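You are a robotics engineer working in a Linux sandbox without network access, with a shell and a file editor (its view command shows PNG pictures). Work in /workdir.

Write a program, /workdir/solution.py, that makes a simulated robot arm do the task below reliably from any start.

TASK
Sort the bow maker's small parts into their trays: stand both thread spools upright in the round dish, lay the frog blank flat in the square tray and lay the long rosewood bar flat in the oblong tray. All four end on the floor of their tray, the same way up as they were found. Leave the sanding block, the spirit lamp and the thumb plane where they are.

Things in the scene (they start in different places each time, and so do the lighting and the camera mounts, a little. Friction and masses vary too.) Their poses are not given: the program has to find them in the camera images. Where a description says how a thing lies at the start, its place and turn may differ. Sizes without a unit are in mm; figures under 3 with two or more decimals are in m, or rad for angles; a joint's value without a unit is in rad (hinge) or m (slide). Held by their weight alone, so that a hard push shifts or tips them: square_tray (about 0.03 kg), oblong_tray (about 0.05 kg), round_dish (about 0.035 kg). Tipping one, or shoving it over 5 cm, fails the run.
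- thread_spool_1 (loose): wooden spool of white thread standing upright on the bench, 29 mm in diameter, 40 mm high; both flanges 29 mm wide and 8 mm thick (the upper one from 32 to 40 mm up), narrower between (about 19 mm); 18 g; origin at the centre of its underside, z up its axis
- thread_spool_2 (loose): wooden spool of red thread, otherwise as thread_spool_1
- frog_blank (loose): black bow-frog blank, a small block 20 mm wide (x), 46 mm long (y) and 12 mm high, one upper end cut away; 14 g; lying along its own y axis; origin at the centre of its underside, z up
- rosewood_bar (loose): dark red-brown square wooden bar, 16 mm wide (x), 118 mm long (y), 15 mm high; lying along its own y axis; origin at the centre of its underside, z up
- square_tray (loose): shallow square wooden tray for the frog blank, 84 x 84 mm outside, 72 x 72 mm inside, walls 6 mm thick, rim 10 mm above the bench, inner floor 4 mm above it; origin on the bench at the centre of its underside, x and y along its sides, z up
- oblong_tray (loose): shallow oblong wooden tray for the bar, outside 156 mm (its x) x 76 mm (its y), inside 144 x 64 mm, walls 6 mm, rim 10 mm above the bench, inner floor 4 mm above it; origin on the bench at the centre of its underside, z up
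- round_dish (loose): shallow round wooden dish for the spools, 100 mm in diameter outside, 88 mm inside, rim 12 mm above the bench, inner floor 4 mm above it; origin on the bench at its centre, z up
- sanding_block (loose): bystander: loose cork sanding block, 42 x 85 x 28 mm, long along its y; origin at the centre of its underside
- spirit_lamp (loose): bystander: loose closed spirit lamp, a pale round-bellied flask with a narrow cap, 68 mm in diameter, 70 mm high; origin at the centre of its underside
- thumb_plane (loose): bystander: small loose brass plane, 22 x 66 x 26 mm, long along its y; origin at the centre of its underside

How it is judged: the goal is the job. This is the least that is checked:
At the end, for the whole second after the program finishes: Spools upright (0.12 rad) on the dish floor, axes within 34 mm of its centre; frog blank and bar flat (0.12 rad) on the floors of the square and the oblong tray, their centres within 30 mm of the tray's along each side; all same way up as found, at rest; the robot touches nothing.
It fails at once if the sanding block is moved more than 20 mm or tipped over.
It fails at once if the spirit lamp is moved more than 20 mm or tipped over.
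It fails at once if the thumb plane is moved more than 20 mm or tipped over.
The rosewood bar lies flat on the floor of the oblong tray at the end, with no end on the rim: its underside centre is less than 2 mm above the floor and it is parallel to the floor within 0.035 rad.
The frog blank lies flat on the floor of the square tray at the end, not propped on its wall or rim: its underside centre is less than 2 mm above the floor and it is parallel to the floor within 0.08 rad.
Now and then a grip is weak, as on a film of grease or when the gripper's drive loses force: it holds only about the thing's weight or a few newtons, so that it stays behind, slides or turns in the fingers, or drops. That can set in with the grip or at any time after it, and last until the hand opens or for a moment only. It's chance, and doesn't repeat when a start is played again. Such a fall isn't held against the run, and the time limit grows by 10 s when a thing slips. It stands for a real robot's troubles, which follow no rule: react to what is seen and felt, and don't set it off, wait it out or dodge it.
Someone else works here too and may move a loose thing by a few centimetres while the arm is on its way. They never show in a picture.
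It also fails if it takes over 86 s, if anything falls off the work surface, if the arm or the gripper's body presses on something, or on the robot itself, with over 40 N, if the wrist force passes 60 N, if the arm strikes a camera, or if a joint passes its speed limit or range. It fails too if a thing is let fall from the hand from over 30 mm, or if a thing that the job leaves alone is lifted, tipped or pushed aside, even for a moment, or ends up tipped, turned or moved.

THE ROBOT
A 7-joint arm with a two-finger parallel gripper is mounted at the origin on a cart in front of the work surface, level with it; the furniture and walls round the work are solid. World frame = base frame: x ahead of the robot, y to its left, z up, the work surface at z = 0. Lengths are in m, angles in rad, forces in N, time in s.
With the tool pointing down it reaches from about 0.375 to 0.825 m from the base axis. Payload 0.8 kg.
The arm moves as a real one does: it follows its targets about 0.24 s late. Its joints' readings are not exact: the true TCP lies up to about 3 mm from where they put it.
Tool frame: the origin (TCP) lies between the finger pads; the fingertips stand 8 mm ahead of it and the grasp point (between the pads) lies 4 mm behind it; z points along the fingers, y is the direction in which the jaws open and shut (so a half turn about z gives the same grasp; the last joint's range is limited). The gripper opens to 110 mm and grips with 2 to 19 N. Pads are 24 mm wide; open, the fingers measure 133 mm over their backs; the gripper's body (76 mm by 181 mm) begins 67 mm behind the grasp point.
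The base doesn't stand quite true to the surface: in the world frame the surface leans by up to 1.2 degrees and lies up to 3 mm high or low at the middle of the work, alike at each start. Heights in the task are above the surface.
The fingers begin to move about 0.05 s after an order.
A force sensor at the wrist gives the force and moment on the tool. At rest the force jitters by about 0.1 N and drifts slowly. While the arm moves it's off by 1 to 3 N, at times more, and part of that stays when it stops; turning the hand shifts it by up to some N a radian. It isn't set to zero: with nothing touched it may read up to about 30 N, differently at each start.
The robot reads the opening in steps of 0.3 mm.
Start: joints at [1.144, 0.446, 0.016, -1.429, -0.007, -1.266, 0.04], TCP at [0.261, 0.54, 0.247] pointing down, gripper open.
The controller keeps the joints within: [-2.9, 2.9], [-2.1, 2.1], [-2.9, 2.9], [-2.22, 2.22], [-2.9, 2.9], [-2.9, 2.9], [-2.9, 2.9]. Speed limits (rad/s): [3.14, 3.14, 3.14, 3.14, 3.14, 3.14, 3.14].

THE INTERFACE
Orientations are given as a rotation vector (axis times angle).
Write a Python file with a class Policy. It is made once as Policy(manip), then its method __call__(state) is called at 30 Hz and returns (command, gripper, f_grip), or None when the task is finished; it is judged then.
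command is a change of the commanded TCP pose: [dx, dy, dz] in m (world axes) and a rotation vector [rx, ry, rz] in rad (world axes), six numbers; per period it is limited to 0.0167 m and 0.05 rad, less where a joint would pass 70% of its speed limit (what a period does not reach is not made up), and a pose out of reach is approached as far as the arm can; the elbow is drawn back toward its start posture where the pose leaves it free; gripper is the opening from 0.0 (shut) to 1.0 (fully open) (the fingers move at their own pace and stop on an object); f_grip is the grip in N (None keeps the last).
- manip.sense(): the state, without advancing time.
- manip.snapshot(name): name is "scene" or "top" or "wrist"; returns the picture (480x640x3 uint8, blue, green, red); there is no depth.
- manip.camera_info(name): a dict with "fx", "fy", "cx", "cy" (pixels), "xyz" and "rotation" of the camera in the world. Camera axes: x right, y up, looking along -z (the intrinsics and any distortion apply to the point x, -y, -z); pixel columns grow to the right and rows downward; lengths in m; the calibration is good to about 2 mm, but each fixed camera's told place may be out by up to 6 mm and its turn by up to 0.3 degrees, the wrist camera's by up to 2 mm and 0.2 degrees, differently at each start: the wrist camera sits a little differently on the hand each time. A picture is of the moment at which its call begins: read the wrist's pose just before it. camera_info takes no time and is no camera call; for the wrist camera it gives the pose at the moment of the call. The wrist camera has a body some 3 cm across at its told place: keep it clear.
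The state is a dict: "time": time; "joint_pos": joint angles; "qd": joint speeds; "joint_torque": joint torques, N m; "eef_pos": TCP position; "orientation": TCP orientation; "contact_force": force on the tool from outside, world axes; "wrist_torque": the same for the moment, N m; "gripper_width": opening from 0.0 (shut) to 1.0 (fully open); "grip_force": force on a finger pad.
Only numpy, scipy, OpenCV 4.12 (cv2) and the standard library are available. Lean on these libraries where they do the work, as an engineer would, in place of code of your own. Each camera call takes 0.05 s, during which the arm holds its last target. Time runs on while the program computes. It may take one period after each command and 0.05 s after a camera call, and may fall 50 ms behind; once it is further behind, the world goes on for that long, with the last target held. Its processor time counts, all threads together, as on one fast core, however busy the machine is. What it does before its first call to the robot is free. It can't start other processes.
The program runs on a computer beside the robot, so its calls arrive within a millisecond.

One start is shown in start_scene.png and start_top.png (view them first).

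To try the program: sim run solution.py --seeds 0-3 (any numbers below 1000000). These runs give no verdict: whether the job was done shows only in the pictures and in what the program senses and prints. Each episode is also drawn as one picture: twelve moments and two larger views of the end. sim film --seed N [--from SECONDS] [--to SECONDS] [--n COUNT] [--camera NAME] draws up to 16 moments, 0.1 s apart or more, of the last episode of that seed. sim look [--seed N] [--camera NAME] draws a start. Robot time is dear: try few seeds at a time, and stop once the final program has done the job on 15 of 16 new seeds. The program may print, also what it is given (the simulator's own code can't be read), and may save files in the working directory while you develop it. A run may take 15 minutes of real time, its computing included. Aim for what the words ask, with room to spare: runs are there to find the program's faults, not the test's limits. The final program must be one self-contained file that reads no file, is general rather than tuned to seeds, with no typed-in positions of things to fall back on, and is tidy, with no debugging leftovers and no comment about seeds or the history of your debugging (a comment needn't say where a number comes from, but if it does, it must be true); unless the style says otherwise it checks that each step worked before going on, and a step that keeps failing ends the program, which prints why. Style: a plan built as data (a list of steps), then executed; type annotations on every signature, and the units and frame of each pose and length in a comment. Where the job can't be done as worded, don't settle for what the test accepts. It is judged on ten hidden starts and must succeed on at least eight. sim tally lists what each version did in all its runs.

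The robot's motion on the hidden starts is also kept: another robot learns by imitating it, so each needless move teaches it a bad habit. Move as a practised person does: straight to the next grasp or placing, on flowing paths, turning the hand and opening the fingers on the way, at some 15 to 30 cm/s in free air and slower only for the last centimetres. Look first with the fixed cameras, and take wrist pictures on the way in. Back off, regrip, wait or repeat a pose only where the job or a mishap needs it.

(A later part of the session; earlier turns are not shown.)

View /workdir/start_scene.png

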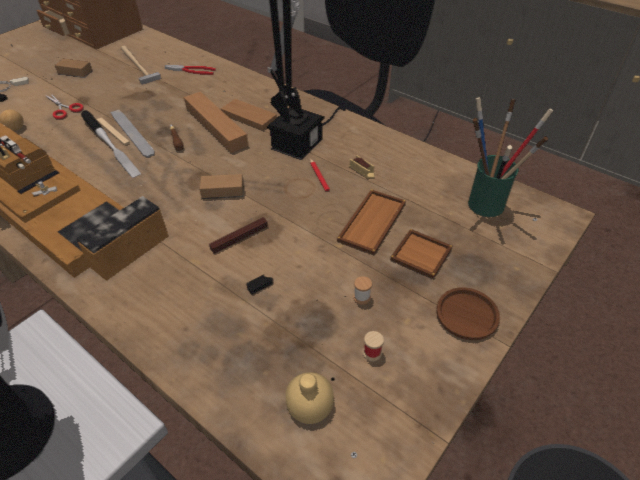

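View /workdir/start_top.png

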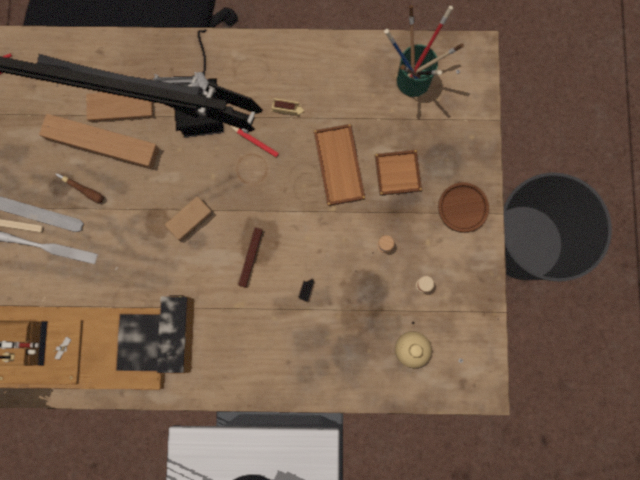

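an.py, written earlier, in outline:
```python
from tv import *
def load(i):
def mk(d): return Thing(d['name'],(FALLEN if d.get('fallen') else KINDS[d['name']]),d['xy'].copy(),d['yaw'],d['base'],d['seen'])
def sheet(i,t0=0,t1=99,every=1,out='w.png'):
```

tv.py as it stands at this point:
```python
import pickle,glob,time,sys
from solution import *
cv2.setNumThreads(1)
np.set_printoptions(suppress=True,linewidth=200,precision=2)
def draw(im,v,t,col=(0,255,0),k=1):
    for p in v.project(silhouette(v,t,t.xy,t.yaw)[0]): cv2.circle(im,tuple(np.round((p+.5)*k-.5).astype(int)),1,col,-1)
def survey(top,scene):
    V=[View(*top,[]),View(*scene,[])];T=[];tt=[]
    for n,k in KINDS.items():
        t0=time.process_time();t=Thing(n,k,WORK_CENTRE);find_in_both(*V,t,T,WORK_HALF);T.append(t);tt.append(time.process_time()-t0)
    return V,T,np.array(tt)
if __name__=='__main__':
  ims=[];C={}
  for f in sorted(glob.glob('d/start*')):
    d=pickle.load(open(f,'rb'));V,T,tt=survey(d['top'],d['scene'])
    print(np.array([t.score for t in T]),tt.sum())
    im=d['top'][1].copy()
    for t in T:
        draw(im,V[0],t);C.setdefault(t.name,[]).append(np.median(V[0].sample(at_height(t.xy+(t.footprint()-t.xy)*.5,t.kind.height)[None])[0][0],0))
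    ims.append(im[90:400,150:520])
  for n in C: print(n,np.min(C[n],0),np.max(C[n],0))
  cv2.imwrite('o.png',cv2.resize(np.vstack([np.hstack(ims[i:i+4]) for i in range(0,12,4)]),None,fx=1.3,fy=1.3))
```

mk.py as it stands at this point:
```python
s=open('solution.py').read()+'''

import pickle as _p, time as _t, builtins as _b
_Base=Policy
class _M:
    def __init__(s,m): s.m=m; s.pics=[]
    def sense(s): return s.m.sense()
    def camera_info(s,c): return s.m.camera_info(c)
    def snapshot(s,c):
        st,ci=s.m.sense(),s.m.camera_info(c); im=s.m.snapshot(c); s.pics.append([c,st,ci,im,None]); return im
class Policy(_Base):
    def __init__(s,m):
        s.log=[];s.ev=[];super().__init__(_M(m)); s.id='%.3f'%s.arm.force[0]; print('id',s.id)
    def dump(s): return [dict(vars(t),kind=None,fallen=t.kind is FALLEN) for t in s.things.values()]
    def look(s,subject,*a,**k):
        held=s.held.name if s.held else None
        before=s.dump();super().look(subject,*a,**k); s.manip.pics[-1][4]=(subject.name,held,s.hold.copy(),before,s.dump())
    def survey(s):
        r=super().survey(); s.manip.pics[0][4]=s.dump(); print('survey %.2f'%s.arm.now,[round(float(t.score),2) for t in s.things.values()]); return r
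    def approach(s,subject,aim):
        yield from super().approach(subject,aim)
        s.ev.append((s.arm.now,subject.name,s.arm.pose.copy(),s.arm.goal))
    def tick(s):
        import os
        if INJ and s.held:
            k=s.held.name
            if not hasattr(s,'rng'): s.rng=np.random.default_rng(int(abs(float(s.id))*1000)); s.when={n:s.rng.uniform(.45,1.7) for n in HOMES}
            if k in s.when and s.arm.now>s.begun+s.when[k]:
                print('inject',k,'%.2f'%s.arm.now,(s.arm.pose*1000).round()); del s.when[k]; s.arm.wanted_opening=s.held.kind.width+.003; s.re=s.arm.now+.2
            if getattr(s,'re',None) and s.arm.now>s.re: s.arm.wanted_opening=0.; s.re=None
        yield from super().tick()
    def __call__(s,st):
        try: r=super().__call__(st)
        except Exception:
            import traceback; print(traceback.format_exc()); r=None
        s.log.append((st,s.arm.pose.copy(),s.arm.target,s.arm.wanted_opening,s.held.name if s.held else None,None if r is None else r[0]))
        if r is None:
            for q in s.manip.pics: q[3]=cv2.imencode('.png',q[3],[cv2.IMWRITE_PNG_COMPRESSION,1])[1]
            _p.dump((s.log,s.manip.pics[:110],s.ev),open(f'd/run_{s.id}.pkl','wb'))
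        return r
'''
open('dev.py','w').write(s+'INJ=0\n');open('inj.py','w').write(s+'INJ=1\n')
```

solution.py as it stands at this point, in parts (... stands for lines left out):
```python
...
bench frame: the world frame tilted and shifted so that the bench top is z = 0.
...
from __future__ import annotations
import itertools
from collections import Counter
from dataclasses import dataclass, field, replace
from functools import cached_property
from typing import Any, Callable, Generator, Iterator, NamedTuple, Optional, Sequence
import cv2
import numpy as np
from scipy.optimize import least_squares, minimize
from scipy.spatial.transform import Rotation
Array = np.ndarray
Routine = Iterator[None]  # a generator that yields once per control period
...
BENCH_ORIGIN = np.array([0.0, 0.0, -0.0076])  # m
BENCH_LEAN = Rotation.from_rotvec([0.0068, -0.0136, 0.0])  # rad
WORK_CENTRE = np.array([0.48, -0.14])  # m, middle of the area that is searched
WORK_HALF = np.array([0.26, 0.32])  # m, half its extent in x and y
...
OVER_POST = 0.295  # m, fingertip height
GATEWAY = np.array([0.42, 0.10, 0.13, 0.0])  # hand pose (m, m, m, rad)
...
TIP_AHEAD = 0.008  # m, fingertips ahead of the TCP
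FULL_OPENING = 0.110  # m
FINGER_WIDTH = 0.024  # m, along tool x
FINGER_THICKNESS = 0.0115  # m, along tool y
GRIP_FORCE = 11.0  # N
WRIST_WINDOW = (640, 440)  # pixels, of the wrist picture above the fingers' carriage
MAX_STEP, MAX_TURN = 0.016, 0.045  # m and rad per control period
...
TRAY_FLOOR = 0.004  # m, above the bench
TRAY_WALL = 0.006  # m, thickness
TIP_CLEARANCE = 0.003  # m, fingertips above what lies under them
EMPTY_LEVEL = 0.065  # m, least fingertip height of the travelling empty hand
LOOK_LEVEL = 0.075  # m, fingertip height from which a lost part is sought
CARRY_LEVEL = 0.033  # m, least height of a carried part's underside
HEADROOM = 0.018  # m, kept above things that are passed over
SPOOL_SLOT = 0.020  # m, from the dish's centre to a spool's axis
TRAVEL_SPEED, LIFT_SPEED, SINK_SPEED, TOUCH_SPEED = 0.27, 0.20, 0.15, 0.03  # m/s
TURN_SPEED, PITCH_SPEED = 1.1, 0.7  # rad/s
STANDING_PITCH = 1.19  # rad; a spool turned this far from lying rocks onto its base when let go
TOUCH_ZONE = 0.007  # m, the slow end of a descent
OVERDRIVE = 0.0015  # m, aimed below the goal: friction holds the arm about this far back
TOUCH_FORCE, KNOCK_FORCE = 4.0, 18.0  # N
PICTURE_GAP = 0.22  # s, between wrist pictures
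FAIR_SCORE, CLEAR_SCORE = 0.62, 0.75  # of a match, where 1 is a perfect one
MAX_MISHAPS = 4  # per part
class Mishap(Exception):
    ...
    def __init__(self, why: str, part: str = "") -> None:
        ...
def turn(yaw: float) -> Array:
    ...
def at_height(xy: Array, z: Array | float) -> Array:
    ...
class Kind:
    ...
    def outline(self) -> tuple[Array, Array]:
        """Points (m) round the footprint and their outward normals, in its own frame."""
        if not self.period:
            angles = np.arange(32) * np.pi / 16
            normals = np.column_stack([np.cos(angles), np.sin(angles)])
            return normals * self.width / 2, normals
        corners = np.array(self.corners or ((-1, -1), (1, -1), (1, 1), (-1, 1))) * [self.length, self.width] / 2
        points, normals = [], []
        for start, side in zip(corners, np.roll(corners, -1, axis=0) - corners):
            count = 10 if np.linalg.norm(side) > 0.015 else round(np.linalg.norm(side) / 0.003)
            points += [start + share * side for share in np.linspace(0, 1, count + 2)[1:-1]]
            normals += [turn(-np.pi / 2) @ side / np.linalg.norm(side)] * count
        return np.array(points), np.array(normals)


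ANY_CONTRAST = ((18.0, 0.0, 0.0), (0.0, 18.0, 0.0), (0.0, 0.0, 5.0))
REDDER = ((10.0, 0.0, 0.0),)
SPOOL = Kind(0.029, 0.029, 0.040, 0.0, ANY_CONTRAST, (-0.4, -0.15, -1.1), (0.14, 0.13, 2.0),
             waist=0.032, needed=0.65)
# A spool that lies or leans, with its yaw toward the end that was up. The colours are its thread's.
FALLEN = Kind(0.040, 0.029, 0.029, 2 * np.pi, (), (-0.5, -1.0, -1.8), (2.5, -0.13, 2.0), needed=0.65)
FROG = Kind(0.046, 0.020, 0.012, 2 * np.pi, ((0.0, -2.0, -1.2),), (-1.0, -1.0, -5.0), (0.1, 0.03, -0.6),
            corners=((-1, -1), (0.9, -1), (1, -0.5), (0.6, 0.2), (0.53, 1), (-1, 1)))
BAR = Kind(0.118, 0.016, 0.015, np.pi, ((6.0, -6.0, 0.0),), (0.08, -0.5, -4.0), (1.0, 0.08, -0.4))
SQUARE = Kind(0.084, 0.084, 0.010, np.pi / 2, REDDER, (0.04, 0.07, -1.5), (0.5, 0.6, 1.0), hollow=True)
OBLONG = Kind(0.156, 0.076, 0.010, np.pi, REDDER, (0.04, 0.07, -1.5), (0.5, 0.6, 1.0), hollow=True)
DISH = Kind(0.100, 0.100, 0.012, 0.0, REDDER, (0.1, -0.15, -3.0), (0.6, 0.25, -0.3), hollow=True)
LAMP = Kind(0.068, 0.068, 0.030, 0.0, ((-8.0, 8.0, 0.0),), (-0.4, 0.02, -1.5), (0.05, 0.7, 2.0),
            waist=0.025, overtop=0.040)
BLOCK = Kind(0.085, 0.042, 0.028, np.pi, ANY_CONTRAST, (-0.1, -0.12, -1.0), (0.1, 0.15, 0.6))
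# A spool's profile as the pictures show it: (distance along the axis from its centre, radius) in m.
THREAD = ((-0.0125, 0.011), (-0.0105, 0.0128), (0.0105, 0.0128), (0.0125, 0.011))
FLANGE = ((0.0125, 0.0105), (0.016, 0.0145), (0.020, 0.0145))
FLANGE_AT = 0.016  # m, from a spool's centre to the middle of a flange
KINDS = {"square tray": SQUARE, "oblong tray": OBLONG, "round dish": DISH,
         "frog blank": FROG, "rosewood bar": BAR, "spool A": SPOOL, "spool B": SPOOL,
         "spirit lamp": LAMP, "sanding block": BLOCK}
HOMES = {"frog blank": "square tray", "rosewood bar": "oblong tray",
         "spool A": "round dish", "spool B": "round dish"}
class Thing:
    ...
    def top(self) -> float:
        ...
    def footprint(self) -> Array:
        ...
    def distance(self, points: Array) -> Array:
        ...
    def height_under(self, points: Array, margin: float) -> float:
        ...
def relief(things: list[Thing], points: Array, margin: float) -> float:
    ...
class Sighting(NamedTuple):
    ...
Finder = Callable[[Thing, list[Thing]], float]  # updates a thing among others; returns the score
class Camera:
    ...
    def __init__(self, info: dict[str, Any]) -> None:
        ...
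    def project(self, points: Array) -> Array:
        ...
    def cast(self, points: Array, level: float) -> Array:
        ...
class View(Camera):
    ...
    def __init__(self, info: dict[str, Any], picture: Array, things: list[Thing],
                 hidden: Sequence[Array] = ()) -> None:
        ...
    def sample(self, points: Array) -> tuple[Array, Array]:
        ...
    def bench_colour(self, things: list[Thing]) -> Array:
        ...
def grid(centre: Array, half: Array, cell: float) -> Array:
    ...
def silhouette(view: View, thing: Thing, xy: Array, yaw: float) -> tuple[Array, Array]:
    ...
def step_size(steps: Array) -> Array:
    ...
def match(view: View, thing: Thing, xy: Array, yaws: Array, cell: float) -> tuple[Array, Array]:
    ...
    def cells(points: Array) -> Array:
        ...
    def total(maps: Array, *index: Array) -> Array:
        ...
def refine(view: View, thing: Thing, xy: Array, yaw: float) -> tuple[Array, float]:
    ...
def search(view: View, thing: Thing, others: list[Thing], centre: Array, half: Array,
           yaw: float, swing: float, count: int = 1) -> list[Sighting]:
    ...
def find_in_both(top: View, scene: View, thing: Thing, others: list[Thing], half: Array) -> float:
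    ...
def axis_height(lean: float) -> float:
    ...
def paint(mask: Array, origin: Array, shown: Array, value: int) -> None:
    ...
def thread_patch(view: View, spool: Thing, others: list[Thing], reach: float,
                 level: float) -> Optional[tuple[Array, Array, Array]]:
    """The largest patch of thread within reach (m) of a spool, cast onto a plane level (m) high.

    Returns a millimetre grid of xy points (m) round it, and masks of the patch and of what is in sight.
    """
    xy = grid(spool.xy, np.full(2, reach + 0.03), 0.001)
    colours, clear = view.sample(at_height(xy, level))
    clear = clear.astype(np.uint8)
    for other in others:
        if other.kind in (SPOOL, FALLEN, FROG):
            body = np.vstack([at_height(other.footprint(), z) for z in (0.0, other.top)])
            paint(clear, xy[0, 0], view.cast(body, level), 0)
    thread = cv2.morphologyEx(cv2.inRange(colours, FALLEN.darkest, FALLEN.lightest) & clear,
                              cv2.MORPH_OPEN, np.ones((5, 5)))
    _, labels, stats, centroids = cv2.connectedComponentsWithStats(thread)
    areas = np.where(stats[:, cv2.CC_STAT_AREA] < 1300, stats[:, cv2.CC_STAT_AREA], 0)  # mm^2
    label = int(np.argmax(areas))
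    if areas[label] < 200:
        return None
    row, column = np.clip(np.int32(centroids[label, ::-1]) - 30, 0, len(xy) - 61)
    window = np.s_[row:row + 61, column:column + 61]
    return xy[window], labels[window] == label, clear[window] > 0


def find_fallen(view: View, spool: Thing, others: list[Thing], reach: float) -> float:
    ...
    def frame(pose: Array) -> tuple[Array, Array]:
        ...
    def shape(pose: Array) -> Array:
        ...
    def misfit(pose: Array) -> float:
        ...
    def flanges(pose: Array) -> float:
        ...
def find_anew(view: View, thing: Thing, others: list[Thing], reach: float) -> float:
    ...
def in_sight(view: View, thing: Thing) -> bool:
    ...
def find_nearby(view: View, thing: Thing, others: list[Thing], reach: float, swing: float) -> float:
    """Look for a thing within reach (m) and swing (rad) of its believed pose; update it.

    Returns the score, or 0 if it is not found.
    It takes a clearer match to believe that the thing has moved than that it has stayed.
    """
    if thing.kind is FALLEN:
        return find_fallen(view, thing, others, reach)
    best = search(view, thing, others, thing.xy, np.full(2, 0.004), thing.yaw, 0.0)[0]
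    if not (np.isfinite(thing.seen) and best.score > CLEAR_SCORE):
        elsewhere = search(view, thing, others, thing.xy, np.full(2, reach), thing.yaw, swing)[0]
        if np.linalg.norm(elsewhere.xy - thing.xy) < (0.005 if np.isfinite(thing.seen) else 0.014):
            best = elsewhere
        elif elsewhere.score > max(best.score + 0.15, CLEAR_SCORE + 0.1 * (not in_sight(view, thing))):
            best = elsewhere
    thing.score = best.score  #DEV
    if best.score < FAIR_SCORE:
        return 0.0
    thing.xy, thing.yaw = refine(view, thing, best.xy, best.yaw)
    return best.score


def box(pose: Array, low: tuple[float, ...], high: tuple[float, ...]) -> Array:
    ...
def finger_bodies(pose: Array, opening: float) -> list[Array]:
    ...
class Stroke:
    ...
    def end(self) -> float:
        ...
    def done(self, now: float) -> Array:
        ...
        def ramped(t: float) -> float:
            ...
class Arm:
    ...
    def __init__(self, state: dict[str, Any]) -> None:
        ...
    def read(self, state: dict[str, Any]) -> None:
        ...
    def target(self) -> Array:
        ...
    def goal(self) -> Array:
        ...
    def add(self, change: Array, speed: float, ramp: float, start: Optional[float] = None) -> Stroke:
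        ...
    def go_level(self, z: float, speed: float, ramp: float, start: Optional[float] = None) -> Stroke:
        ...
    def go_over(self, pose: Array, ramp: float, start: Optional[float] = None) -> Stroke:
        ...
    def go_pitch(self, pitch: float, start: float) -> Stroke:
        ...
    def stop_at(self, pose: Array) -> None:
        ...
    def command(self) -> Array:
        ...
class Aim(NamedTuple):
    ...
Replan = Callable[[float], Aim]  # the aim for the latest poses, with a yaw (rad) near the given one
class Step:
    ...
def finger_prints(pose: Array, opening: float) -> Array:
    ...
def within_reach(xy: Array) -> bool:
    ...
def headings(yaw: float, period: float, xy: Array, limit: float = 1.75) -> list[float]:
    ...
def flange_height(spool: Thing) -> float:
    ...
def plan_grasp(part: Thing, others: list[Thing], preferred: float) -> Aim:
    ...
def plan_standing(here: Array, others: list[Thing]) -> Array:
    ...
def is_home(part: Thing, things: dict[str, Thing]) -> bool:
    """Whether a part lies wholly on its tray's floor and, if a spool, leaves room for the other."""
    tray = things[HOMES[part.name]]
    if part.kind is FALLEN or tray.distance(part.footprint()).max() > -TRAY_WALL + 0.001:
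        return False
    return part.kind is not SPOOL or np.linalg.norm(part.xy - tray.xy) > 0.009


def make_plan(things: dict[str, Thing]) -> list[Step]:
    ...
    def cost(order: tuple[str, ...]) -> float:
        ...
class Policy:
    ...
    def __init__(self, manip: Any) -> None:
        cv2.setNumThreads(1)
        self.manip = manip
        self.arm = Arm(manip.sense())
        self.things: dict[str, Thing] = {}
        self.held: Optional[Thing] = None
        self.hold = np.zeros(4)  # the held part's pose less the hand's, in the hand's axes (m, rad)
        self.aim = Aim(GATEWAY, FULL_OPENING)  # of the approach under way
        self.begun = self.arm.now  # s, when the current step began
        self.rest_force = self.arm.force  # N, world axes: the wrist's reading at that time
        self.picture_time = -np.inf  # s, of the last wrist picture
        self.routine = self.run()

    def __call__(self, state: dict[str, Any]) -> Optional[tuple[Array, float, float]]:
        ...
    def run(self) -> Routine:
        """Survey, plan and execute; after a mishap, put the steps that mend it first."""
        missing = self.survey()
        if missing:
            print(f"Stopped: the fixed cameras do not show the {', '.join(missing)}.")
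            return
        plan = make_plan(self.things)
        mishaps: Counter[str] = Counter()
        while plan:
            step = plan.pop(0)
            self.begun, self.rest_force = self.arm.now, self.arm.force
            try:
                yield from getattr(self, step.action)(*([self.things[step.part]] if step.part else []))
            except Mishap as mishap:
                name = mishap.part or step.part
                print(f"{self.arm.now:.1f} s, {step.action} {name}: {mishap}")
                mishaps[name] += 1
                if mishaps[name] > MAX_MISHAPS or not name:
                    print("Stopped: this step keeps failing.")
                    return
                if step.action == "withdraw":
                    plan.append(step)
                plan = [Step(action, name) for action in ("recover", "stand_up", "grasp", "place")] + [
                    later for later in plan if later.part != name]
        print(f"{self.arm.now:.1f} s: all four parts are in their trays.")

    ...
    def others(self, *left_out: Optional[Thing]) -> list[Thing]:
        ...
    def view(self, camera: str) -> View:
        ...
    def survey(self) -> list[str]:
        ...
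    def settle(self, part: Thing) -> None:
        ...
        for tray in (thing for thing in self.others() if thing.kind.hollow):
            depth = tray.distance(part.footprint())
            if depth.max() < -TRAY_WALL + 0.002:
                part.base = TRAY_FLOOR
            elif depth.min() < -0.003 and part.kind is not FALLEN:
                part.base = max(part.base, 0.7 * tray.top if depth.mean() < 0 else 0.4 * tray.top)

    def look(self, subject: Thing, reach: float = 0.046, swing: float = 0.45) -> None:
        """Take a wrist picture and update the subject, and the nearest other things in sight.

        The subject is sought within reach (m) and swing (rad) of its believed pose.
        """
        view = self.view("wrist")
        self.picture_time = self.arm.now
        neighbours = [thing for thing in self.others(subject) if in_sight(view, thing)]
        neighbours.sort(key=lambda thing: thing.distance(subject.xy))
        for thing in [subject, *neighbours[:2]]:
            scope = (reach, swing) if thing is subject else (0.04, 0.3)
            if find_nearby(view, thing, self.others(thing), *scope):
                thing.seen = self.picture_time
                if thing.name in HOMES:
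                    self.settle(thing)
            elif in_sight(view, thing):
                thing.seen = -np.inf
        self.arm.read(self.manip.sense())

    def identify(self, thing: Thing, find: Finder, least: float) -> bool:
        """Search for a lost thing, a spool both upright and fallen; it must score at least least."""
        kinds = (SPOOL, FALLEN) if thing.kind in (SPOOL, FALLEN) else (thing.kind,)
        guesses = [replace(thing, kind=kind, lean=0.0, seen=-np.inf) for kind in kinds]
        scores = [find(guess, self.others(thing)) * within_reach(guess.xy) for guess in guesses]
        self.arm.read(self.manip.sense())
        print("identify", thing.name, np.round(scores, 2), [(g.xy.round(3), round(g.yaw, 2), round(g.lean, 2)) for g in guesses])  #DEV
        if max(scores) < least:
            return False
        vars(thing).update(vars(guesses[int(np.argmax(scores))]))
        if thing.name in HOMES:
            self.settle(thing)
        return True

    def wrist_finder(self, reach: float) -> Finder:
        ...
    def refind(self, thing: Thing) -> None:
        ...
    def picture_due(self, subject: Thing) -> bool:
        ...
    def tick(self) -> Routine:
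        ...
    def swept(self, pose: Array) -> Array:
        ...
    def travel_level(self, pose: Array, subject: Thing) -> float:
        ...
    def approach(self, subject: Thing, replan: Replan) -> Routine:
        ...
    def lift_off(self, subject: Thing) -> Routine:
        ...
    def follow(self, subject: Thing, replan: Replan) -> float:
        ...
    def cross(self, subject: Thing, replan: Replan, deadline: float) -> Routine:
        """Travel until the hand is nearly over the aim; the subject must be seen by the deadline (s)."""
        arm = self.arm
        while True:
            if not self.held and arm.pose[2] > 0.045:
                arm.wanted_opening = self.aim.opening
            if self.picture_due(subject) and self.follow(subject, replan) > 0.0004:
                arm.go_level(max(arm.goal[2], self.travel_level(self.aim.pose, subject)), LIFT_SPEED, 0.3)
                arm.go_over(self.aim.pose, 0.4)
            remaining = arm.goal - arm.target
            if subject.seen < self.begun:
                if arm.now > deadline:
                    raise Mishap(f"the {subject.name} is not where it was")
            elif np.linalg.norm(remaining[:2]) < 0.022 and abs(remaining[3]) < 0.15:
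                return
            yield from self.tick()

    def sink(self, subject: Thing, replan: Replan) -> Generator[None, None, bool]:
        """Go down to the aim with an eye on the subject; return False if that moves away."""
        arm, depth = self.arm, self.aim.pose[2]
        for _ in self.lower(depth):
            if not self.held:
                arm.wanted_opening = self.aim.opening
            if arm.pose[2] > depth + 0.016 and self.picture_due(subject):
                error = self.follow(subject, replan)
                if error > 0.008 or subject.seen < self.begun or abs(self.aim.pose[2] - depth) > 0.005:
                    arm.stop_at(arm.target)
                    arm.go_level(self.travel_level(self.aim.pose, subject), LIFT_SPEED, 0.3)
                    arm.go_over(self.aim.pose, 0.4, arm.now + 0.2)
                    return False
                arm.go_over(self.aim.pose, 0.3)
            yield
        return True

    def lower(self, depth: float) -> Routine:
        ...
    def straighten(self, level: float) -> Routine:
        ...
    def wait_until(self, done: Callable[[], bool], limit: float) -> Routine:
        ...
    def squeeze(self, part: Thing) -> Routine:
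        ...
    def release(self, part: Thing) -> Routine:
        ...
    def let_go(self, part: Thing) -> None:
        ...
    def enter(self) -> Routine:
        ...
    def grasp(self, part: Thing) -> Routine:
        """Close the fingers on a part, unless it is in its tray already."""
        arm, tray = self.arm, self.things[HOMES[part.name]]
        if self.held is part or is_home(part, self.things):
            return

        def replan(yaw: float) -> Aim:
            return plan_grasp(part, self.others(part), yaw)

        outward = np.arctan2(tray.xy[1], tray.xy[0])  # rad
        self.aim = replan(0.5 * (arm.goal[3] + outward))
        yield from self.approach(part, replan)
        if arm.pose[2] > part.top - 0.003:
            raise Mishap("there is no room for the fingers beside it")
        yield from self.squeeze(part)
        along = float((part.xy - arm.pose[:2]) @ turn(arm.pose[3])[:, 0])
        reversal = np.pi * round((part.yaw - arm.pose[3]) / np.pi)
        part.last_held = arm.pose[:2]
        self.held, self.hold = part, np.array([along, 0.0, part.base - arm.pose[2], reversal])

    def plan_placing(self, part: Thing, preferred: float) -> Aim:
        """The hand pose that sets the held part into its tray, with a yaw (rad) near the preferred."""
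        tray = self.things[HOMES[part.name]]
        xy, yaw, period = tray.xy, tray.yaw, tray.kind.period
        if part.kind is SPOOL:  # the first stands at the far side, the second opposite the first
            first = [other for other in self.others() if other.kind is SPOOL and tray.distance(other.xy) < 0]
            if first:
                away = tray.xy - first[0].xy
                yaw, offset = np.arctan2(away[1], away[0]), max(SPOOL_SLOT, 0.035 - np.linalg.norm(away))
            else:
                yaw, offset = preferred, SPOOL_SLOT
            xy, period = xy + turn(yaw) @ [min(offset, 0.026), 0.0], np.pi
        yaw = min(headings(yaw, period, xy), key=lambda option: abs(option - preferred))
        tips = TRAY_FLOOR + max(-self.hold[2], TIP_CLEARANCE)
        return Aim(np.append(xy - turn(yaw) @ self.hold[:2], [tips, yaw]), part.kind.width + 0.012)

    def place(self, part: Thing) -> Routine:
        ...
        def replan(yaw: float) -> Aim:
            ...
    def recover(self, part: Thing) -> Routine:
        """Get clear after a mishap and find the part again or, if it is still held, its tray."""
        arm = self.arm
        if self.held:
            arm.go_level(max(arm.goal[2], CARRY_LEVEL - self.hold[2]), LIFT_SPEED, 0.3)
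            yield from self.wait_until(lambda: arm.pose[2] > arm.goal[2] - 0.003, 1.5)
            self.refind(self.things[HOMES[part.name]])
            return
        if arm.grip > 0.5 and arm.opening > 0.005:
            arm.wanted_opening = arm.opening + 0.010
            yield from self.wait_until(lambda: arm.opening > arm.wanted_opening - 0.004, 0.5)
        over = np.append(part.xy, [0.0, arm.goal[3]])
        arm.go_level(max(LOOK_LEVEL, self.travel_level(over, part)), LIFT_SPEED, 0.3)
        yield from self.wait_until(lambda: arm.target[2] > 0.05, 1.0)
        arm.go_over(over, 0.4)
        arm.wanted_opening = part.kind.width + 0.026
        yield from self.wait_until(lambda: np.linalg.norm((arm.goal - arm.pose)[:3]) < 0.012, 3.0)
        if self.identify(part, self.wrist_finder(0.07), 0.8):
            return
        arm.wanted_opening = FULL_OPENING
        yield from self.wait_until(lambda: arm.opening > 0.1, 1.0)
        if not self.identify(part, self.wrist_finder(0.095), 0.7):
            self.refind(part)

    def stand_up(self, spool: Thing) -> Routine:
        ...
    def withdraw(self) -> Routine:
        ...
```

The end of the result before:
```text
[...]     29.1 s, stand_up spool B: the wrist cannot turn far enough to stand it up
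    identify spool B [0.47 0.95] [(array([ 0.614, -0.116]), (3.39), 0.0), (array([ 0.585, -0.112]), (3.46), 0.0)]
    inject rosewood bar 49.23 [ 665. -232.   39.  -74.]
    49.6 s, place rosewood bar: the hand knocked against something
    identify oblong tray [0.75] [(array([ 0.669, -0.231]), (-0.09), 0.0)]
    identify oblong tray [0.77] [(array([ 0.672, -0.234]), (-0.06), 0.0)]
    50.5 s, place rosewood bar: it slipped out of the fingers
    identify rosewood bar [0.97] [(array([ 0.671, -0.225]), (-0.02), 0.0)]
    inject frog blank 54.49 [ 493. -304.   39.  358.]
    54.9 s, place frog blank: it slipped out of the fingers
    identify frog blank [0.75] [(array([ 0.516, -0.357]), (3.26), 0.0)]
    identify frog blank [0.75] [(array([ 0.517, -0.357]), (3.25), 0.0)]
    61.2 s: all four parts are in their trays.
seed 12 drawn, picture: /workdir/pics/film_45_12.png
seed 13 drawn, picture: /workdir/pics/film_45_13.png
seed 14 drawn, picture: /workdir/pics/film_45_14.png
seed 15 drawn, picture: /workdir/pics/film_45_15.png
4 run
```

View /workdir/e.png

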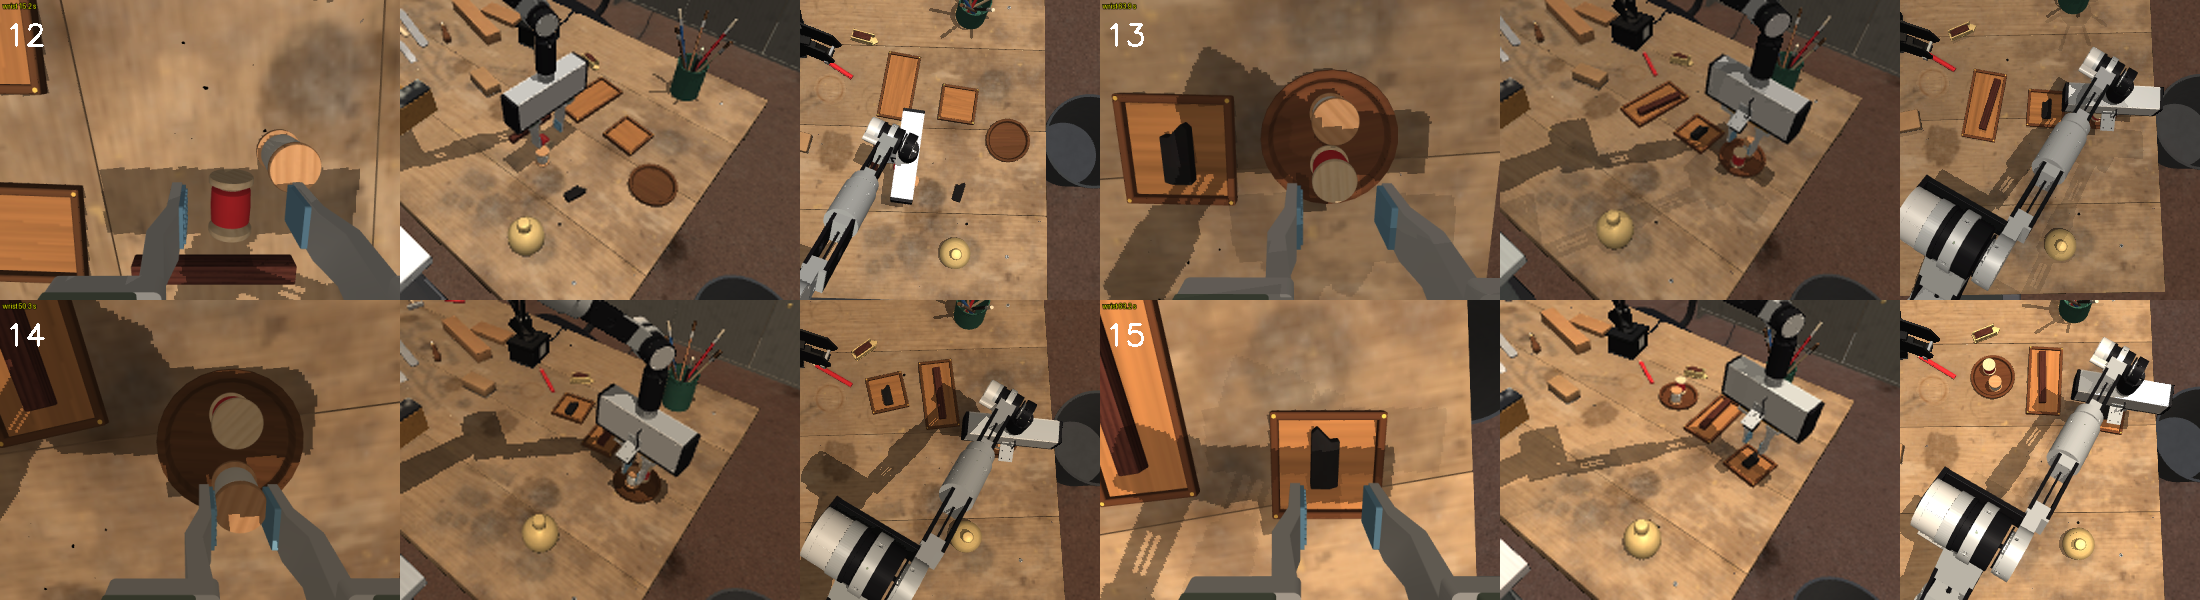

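```bash
cd /workdir; python3 an.py -3.792 11 14.2 | grep z; cp w.png w1.png; python3 - <<'E'
from an import *
log,pics,ev=load('9.889');print(len(pics),pics[-1][1]['time'])
E
python3 an.py 9.889 30 48 | grep z | tail -22; sim film --seed 14 --from 44.5 --to 47 --n 8 --camera wrist
```

View /workdir/w1.png

```text
11.49 z14 squy 0.84 [0.1 0.1] | *frok 0.75 [ 0.2 -2.8]
12.64 z73 *spoA 0.26 [0. 0.]
12.89 z73 *spoA 0.38 [0. 0.] | spoB 1.00 [0.7 1.1]
13.14 z72 *spoA 0.19 [0. 0.] | spoB 1.00 [-0.1  0.6]
13.39 z71 *spoA 0.22 [0. 0.] | spoB 1.00 [-0.  0.]
13.64 z71 *spoA 0.21 [0. 0.] | spoB 1.00 [-0. -0.]
13.89 z71 *spoA 0.22 [0. 0.] | spoB 1.00 [ 0.1 -0. ]
14.01 z71 
93 48.0167
38.13 z68 spoA 0.99 [-1.2  1.1] | *spoB 0.91 [-0.4  0.3] | spip 0.72 [0.6 0.8]
38.38 z60 spoA 0.96 [-0.4  0.7] | *spoB 0.84 [-0.   0.5] | spip 0.70 [ 0.9 -3.3]
39.90 z55 *rouh 0.72 [-2.7  1.7] | spoA 0.92 [-0.6  0.4]
40.15 z59 *rouh 0.83 [-1.7 -0.4]
40.40 z57 *rouh 0.81 [-0.7 -0.5]
41.45 z26 *spoB 0.83 [-1.2 -1.8]
42.60 z73 rouh 0.77 [2.1 1.3] | *spoA 0.21 [0. 0.] | spoB 0.91 [0.3 3. ]
42.85 z72 *spoA 0.93 [ 0.2 -0.4]
43.10 z71 *spoA 0.90 [0.4 0.4]
43.35 z64 *spoA 0.92 [0.3 0.1]
44.83 z56 *rouh 0.73 [ 0.4 -0.3]
45.08 z59 *rouh 0.74 [-1.9  0.6] | spoB 1.00 [ 0.4 -1. ]
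45.33 z54 *rouh 0.49 [0. 0.] | spoB 0.97 [ 0.4 -0.2]
45.58 z35 *rouh 0.57 [0. 0.] | spoB 0.91 [ 0.2 -0.1]
45.83 z39 *rouh 0.71 [-0.1 -0.7] | spoB 0.94 [0. 0.]
46.08 z54 *rouh 0.52 [0. 0.] | spoB 1.00 [-0.2  0. ]
46.33 z54 *rouh 0.52 [0. 0.] | spoB 1.00 [ 0.  -0.1]
46.58 z53 *rouh 0.59 [0. 0.] | spoB 1.00 [0.1 0.1]
46.83 z55 *rouh 0.61 [0. 0.] | spoB 1.00 [-0.1 -0. ]
47.08 z57 *rouh 0.52 [0. 0.] | spoB 0.99 [-0.  -0.1]
47.33 z57 *rouh 0.51 [0. 0.] | spoB 0.99 [-0.1  0. ]
47.58 z57 *rouh 0.52 [0. 0.] | spoB 0.99 [-0. -0.]
picture: /workdir/pics/part_5_14.png
```

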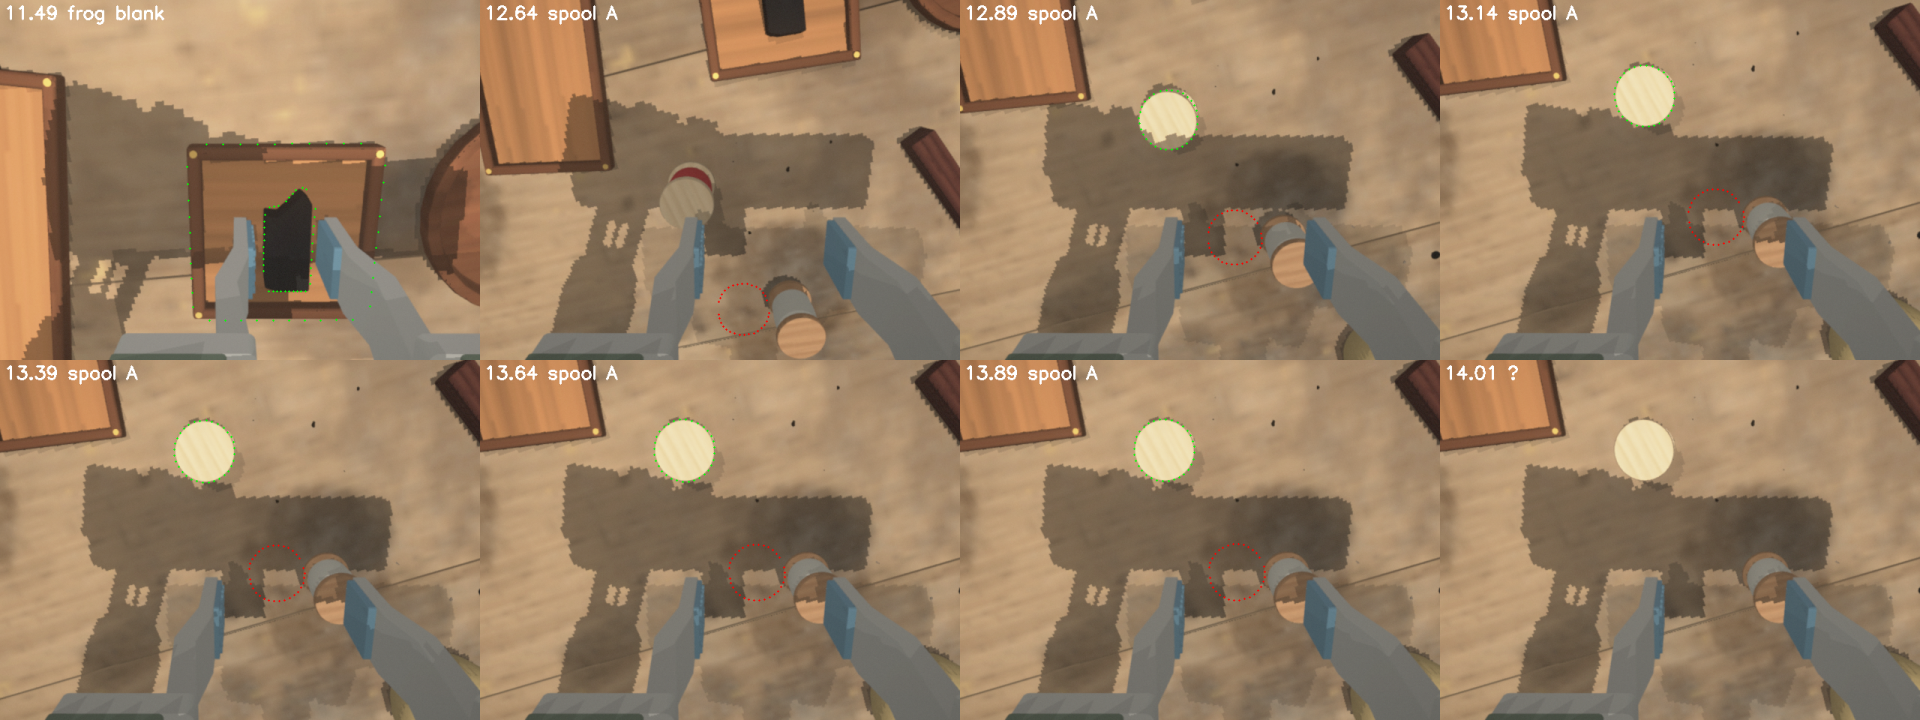

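```bash
cd /workdir; python3 - <<'E'
from an import *
log,pics,ev=load('9.889');ims=[]
for t in (40.15,45.33,47.08):
    c,st,ci,im,x=min([p for p in pics if p[0]=='wrist'],key=lambda p:abs(p[1]['time']-t))
    sub,held,hold,bef,aft=x;T=[mk(d) for d in aft if d['name']!=held];a=Arm(st);v=View(ci,im,T,finger_bodies(a.pose,a.opening));d=T[2]
    col,cl=v.sample(at_height(grid(d.xy,np.full(2,.08),.000334),.012)[::-1,::-1]);print(v.bench)
    pts=v.sample(at_height(d.xy+(d.footprint()-d.xy)*.7,.012)[None])[0][0][::2];print(pts.T)
    m=im.copy();draw(m,v,d)
    ims.append(np.hstack([m,cv2.resize(cv2.cvtColor(np.clip(col[...,0]*500+128,0,255).astype(np.uint8)*cl,8),(480,480))]))
cv2.imwrite('w.png',np.vstack(ims))
E
```

View /workdir/w.png

```text
[0.2  0.26 5.12]
[[ 0.17  0.17  0.12  0.11  0.11  0.11  0.09  0.07  0.1   0.1   0.09  0.12  0.11  0.11  0.08  0.15]
 [ 0.08  0.09  0.02  0.02  0.04 -0.02  0.01  0.01  0.01  0.01  0.02  0.02  0.03  0.03  0.02  0.06]
 [-0.64 -0.64 -1.04 -1.12 -1.05 -1.07 -1.08 -1.07 -1.11 -1.03 -0.99 -1.04 -1.   -1.   -1.04 -0.78]]
[0.2  0.26 5.12]
[[-0.04  0.1   0.11  0.12  0.12  0.09  0.06 -0.16  0.05  0.15  0.16  0.09  0.1   0.1   0.08  0.01]
 [-0.02  0.02  0.02  0.01  0.01  0.   -0.01 -0.16  0.02  0.07  0.07  0.03  0.02  0.04  0.01 -0.01]
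 [-0.36 -1.02 -1.02 -1.1  -1.06 -1.06 -1.03 -0.24 -0.58 -0.59 -0.55 -0.98 -0.96 -0.97 -1.   -0.69]]
[0.2  0.26 5.1 ]
[[-0.04  0.09  0.09  0.12  0.11  0.09 -0.02 -0.14  0.06  0.06  0.17  0.16  0.11  0.09  0.08  0.06]
 [-0.01 -0.01  0.03  0.03  0.03  0.01 -0.09 -0.15  0.03  0.04  0.08  0.1   0.01  0.01 -0.02  0.02]
 [-0.3  -1.01 -1.02 -1.11 -1.04 -1.05 -0.81 -0.33 -0.44 -0.42 -0.54 -0.56 -0.96 -0.97 -1.02 -0.97]]
```

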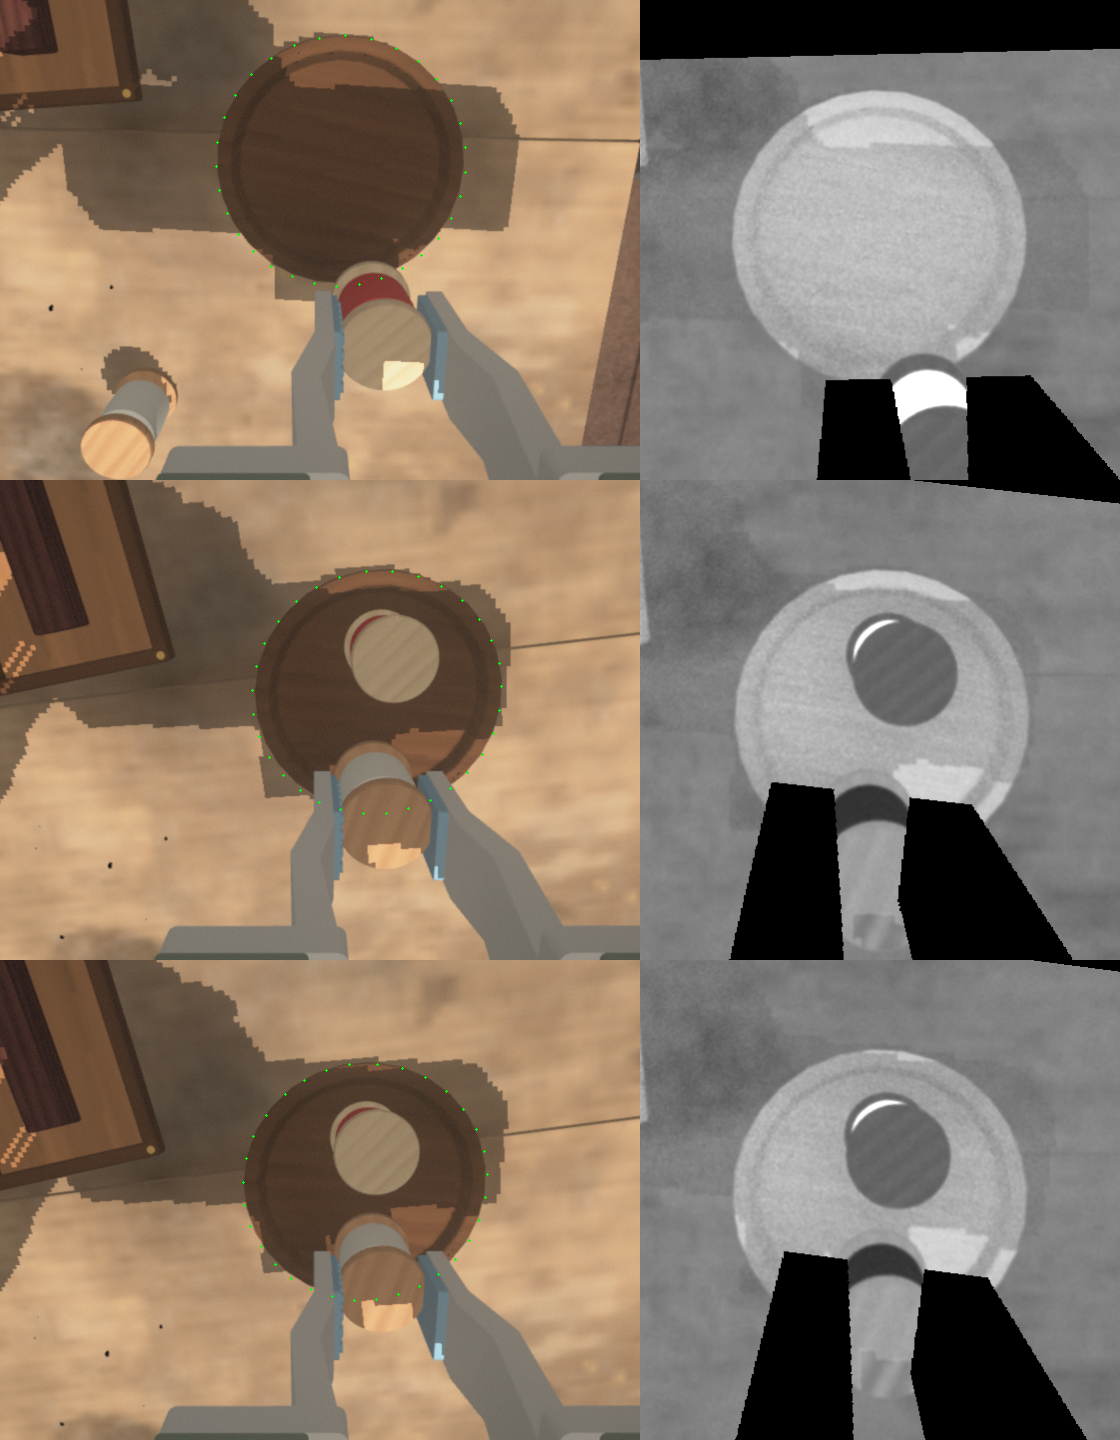

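```bash
cd /workdir; python3 - <<'E'
s=open('solution.py').read()
def rep(a,b):
    global s
    assert s.count(a)>=1,(s.count(a),a)
    s=s.replace(a,b)
def cut(a,b,new):
    global s
    i=s.index(a);j=s.index(b,i) if b else len(s);s=s[:i]+new+s[j:]
rep("REDDER = ((10.0,","REDDER = ((14.0,")
rep("((6.0, -6.0, 0.0),), (0.08, -0.5, -4.0), (1.0, 0.08, -0.4)","((8.0, -8.0, 0.0),), (0.04, -0.5, -4.0), (1.0, 0.08, -0.3)")
rep("(0.04, 0.07, -1.5)","(0.03, 0.04, -1.5)")
rep("(0.1, -0.15, -3.0), (0.6, 0.25, -0.3)","(0.04, -0.15, -3.0), (0.6, 0.25, -0.25)")
rep("((0.0, -2.0, -1.2),), (-1.0, -1.0, -5.0), (0.1, 0.03, -0.6)","((0.0, -3.0, -1.2),), (-1.0, -1.0, -5.0), (0.1, 0.03, -0.5)")
rep("BAR = Kind(","OVERTURNED = replace(FROG, corners=tuple((x, -y) for x, y in reversed(FROG.corners)))  # upside down\nBAR = Kind(")
rep("    if best.score < FAIR_SCORE:\n        return 0.0","    if best.score < FAIR_SCORE - 0.07 * np.isfinite(thing.seen):\n        return 0.0")
rep("reach: float = 0.046","reach: float = 0.054")
rep("""                arm.wanted_opening = self.aim.opening
            if self.picture_due""","""                arm.wanted_opening = FULL_OPENING if self.missing is subject else self.aim.opening
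            if self.picture_due""")
rep("""            elif in_sight(view, thing):
                thing.seen = -np.inf
""","""            elif in_sight(view, thing):
                thing.seen = -np.inf
        missed = subject.seen < self.picture_time and (self.missing is subject or in_sight(view, subject))
        self.missing = subject if missed else None
""")
rep("        self.aim = Aim(GATEWAY","        self.missing: Optional[Thing] = None  # not found in its place: a finger may be hiding it\n        self.aim = Aim(GATEWAY")
# identify
rep("        kinds = (SPOOL, FALLEN) if thing.kind in (SPOOL, FALLEN) else (thing.kind,)\n","        kinds = next((pair for pair in ((SPOOL, FALLEN), (FROG, OVERTURNED)) if thing.kind in pair), (thing.kind,))\n")
rep("Search for a lost thing, a spool both upright and fallen; it must score at least least.","Search for a lost thing in each way it may have landed; it must score at least least.")
rep("        vars(thing).update(vars(guesses[int(np.argmax(scores))]))\n","        scores[0] += 0.05  # in doubt, it is the way up that it was\n        vars(thing).update(vars(guesses[int(np.argmax(scores))]))\n")
rep("other.kind in (SPOOL, FALLEN, FROG)","other.kind in (SPOOL, FALLEN, FROG, OVERTURNED)")
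rep("    if part.kind is FALLEN or tray.distance","    if part.kind in (FALLEN, OVERTURNED) or tray.distance")
rep("""        if self.held is part or is_home(part, self.things):
            return
""","""        if self.held is part or is_home(part, self.things):
            return
        if part.kind is OVERTURNED:
            raise Mishap("it has landed upside down, and this program cannot turn it back")
""")
# no room: known before going down
rep("""        if arm.pose[2] > part.top - 0.003:
            raise Mishap("there is no room for the fingers beside it")
""","")
rep("""            return plan_grasp(part, self.others(part), yaw)
""","""            aim = plan_grasp(part, self.others(part), yaw)
            if aim.pose[2] > part.top - 0.005 and part.seen >= self.begun:
                raise Mishap("there is no room for the fingers beside it")
            return aim
""")
cut("                if step.action == \"withdraw\":","        print(f\"{self.arm.now:.1f} s: all four",'''                mending = [Step(action, name) for action in ("recover", "stand_up", "grasp", "place")]
                rest = [later for later in plan if later.part not in (name, "")]
                # What fails twice may be hemmed in: it waits until the other parts are cleared.
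                waits = mishaps[name] > 1 and not self.held and self.arm.pose[2] > 0.05
                plan = (rest + mending if waits else mending + rest) + [Step("withdraw")]
''')
rep("""            arm.go_level(max(arm.goal[2], CARRY_LEVEL - self.hold[2]), LIFT_SPEED, 0.3)
            yield from self.wait_until(lambda: arm.pose[2] > arm.goal[2] - 0.003, 1.5)
            self.refind(self.things[HOMES[part.name]])
            return""","""            tray = self.things[HOMES[part.name]]
            arm.go_level(LOOK_LEVEL, LIFT_SPEED, 0.3)
            yield from self.wait_until(lambda: arm.pose[2] > LOOK_LEVEL - 0.005, 1.5)
            if not self.identify(tray, self.wrist_finder(0.07), FAIR_SCORE):
                self.refind(tray)
            return""")
open('solution.py','w').write(s)
m=open('mk.py').read();m=m.replace("fallen=t.kind is FALLEN","fallen=t.kind is FALLEN");open('mk.py','w').write(m)
E
cp d/old/run_* d/; cat > st2.py <<'E'
from an import *
R={};B=[];FL=[]
for f in sorted(glob.glob('d/run_*')):
  i=f[6:-4];log,pics,ev=load(i)
  for c,st,ci,im,x in pics:
    if c!='wrist' or not x: continue
    sub,held,hold,bef,aft=x;T=[mk(d) for d in aft if d['name']!=held];a=Arm(st);H=finger_bodies(a.pose,a.opening)
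    if held: k=KINDS[held];H.append(box(a.pose,(-k.length/2-.005,-k.width/2-.003,hold[2]),(k.length/2+.005,k.width/2+.003,hold[2]+k.height)))
    v=View(ci,im,T,H)
    for t in T:
        if t.kind is FALLEN or not(t.name==sub and (t.seen>0 or t.kind is DISH) and in_sight(v,t)): continue
        s=search(v,t,[],t.xy,np.full(2,.006),t.yaw,.05)[0].score;R.setdefault(t.name[:5],[]).append(s)
        if t.kind is FROG: FL.append((i,round(s-search(v,replace(t,kind=OVERTURNED),[],t.xy,np.full(2,.006),t.yaw,.1)[0].score,2)))
        if s<.7: m=im.copy();draw(m,v,t);cv2.putText(m,'%s %.1f %.2f'%(i,st['time'],s),(5,25),0,.8,(255,255,255),2);B.append((s,cv2.resize(m,(480,360),interpolation=cv2.INTER_AREA)))
for k in R: print(k,len(R[k]),np.percentile(R[k],[0,2,10,50]))
print(sorted(FL,key=lambda f:f[1])[:12],np.median([f[1] for f in FL]))
B=[b[1] for b in sorted(B,key=lambda b:b[0])][:12]
while len(B)%4: B.append(B[0]*0)
if B: cv2.imwrite('w.png',np.vstack([np.hstack(B[i:i+4]) for i in range(0,len(B),4)]))
E
OMP_NUM_THREADS=1 python3 st2.py; OMP_NUM_THREADS=1 python3 tv.py | head -12
```

View /workdir/w.png

```text
spool 107 [0.69 0.72 0.8  0.93]
round 86 [0.72 0.75 0.77 0.84]
frog  58 [0.67 0.68 0.72 0.95]
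squar 34 [0.77 0.77 0.79 0.84]
rosew 53 [0.75 0.79 0.84 0.97]
oblon 27 [0.74 0.76 0.79 0.8 ]
[('-3.547', 0.0), ('-3.547', -0.0), ('-3.547', 0.03), ('-3.547', 0.04), ('-3.547', 0.06), ('4.282', 0.08), ('-3.547', 0.11), ('-3.547', 0.11), ('4.282', 0.12), ('-17.958', 0.15), ('-3.547', 0.16), ('-0.295', 0.17)] 0.24
[0.99 1.   1.   0.88 0.94 0.99 0.9  0.95 0.94] 1.1636927110000002
[0.99 0.98 0.99 0.94 0.95 0.98 0.95 0.96 0.92] 1.0292294910000006
[1.   1.   0.99 0.88 0.93 0.96 0.95 0.95 0.94] 0.8560910730000009
[1.   1.   1.   0.91 0.91 0.99 0.92 0.96 0.98] 0.9402206480000013
[0.99 1.   1.   0.93 0.94 0.98 0.98 0.97 0.93] 1.2881634610000008
[0.97 1.   0.99 0.84 0.83 0.98 0.96 0.93 0.96] 0.8861304670000001
[0.99 0.99 1.   0.91 0.92 0.95 0.88 0.99 0.99] 0.9261231470000002
[0.98 1.   1.   0.89 0.94 1.   0.96 0.97 0.88] 1.1217500820000028
[0.99 1.   1.   0.87 0.85 0.98 0.93 0.95 0.98] 0.9085345290000006
[1.   1.   1.   0.76 0.91 0.93 0.88 0.94 0.89] 1.1800875630000007
[0.99 1.   0.99 0.9  0.98 0.93 0.91 0.97 0.91] 1.219020041000002
[0.98 0.99 0.99 0.89 0.89 0.91 0.9  0.92 0.96] 0.9311038510000014
```

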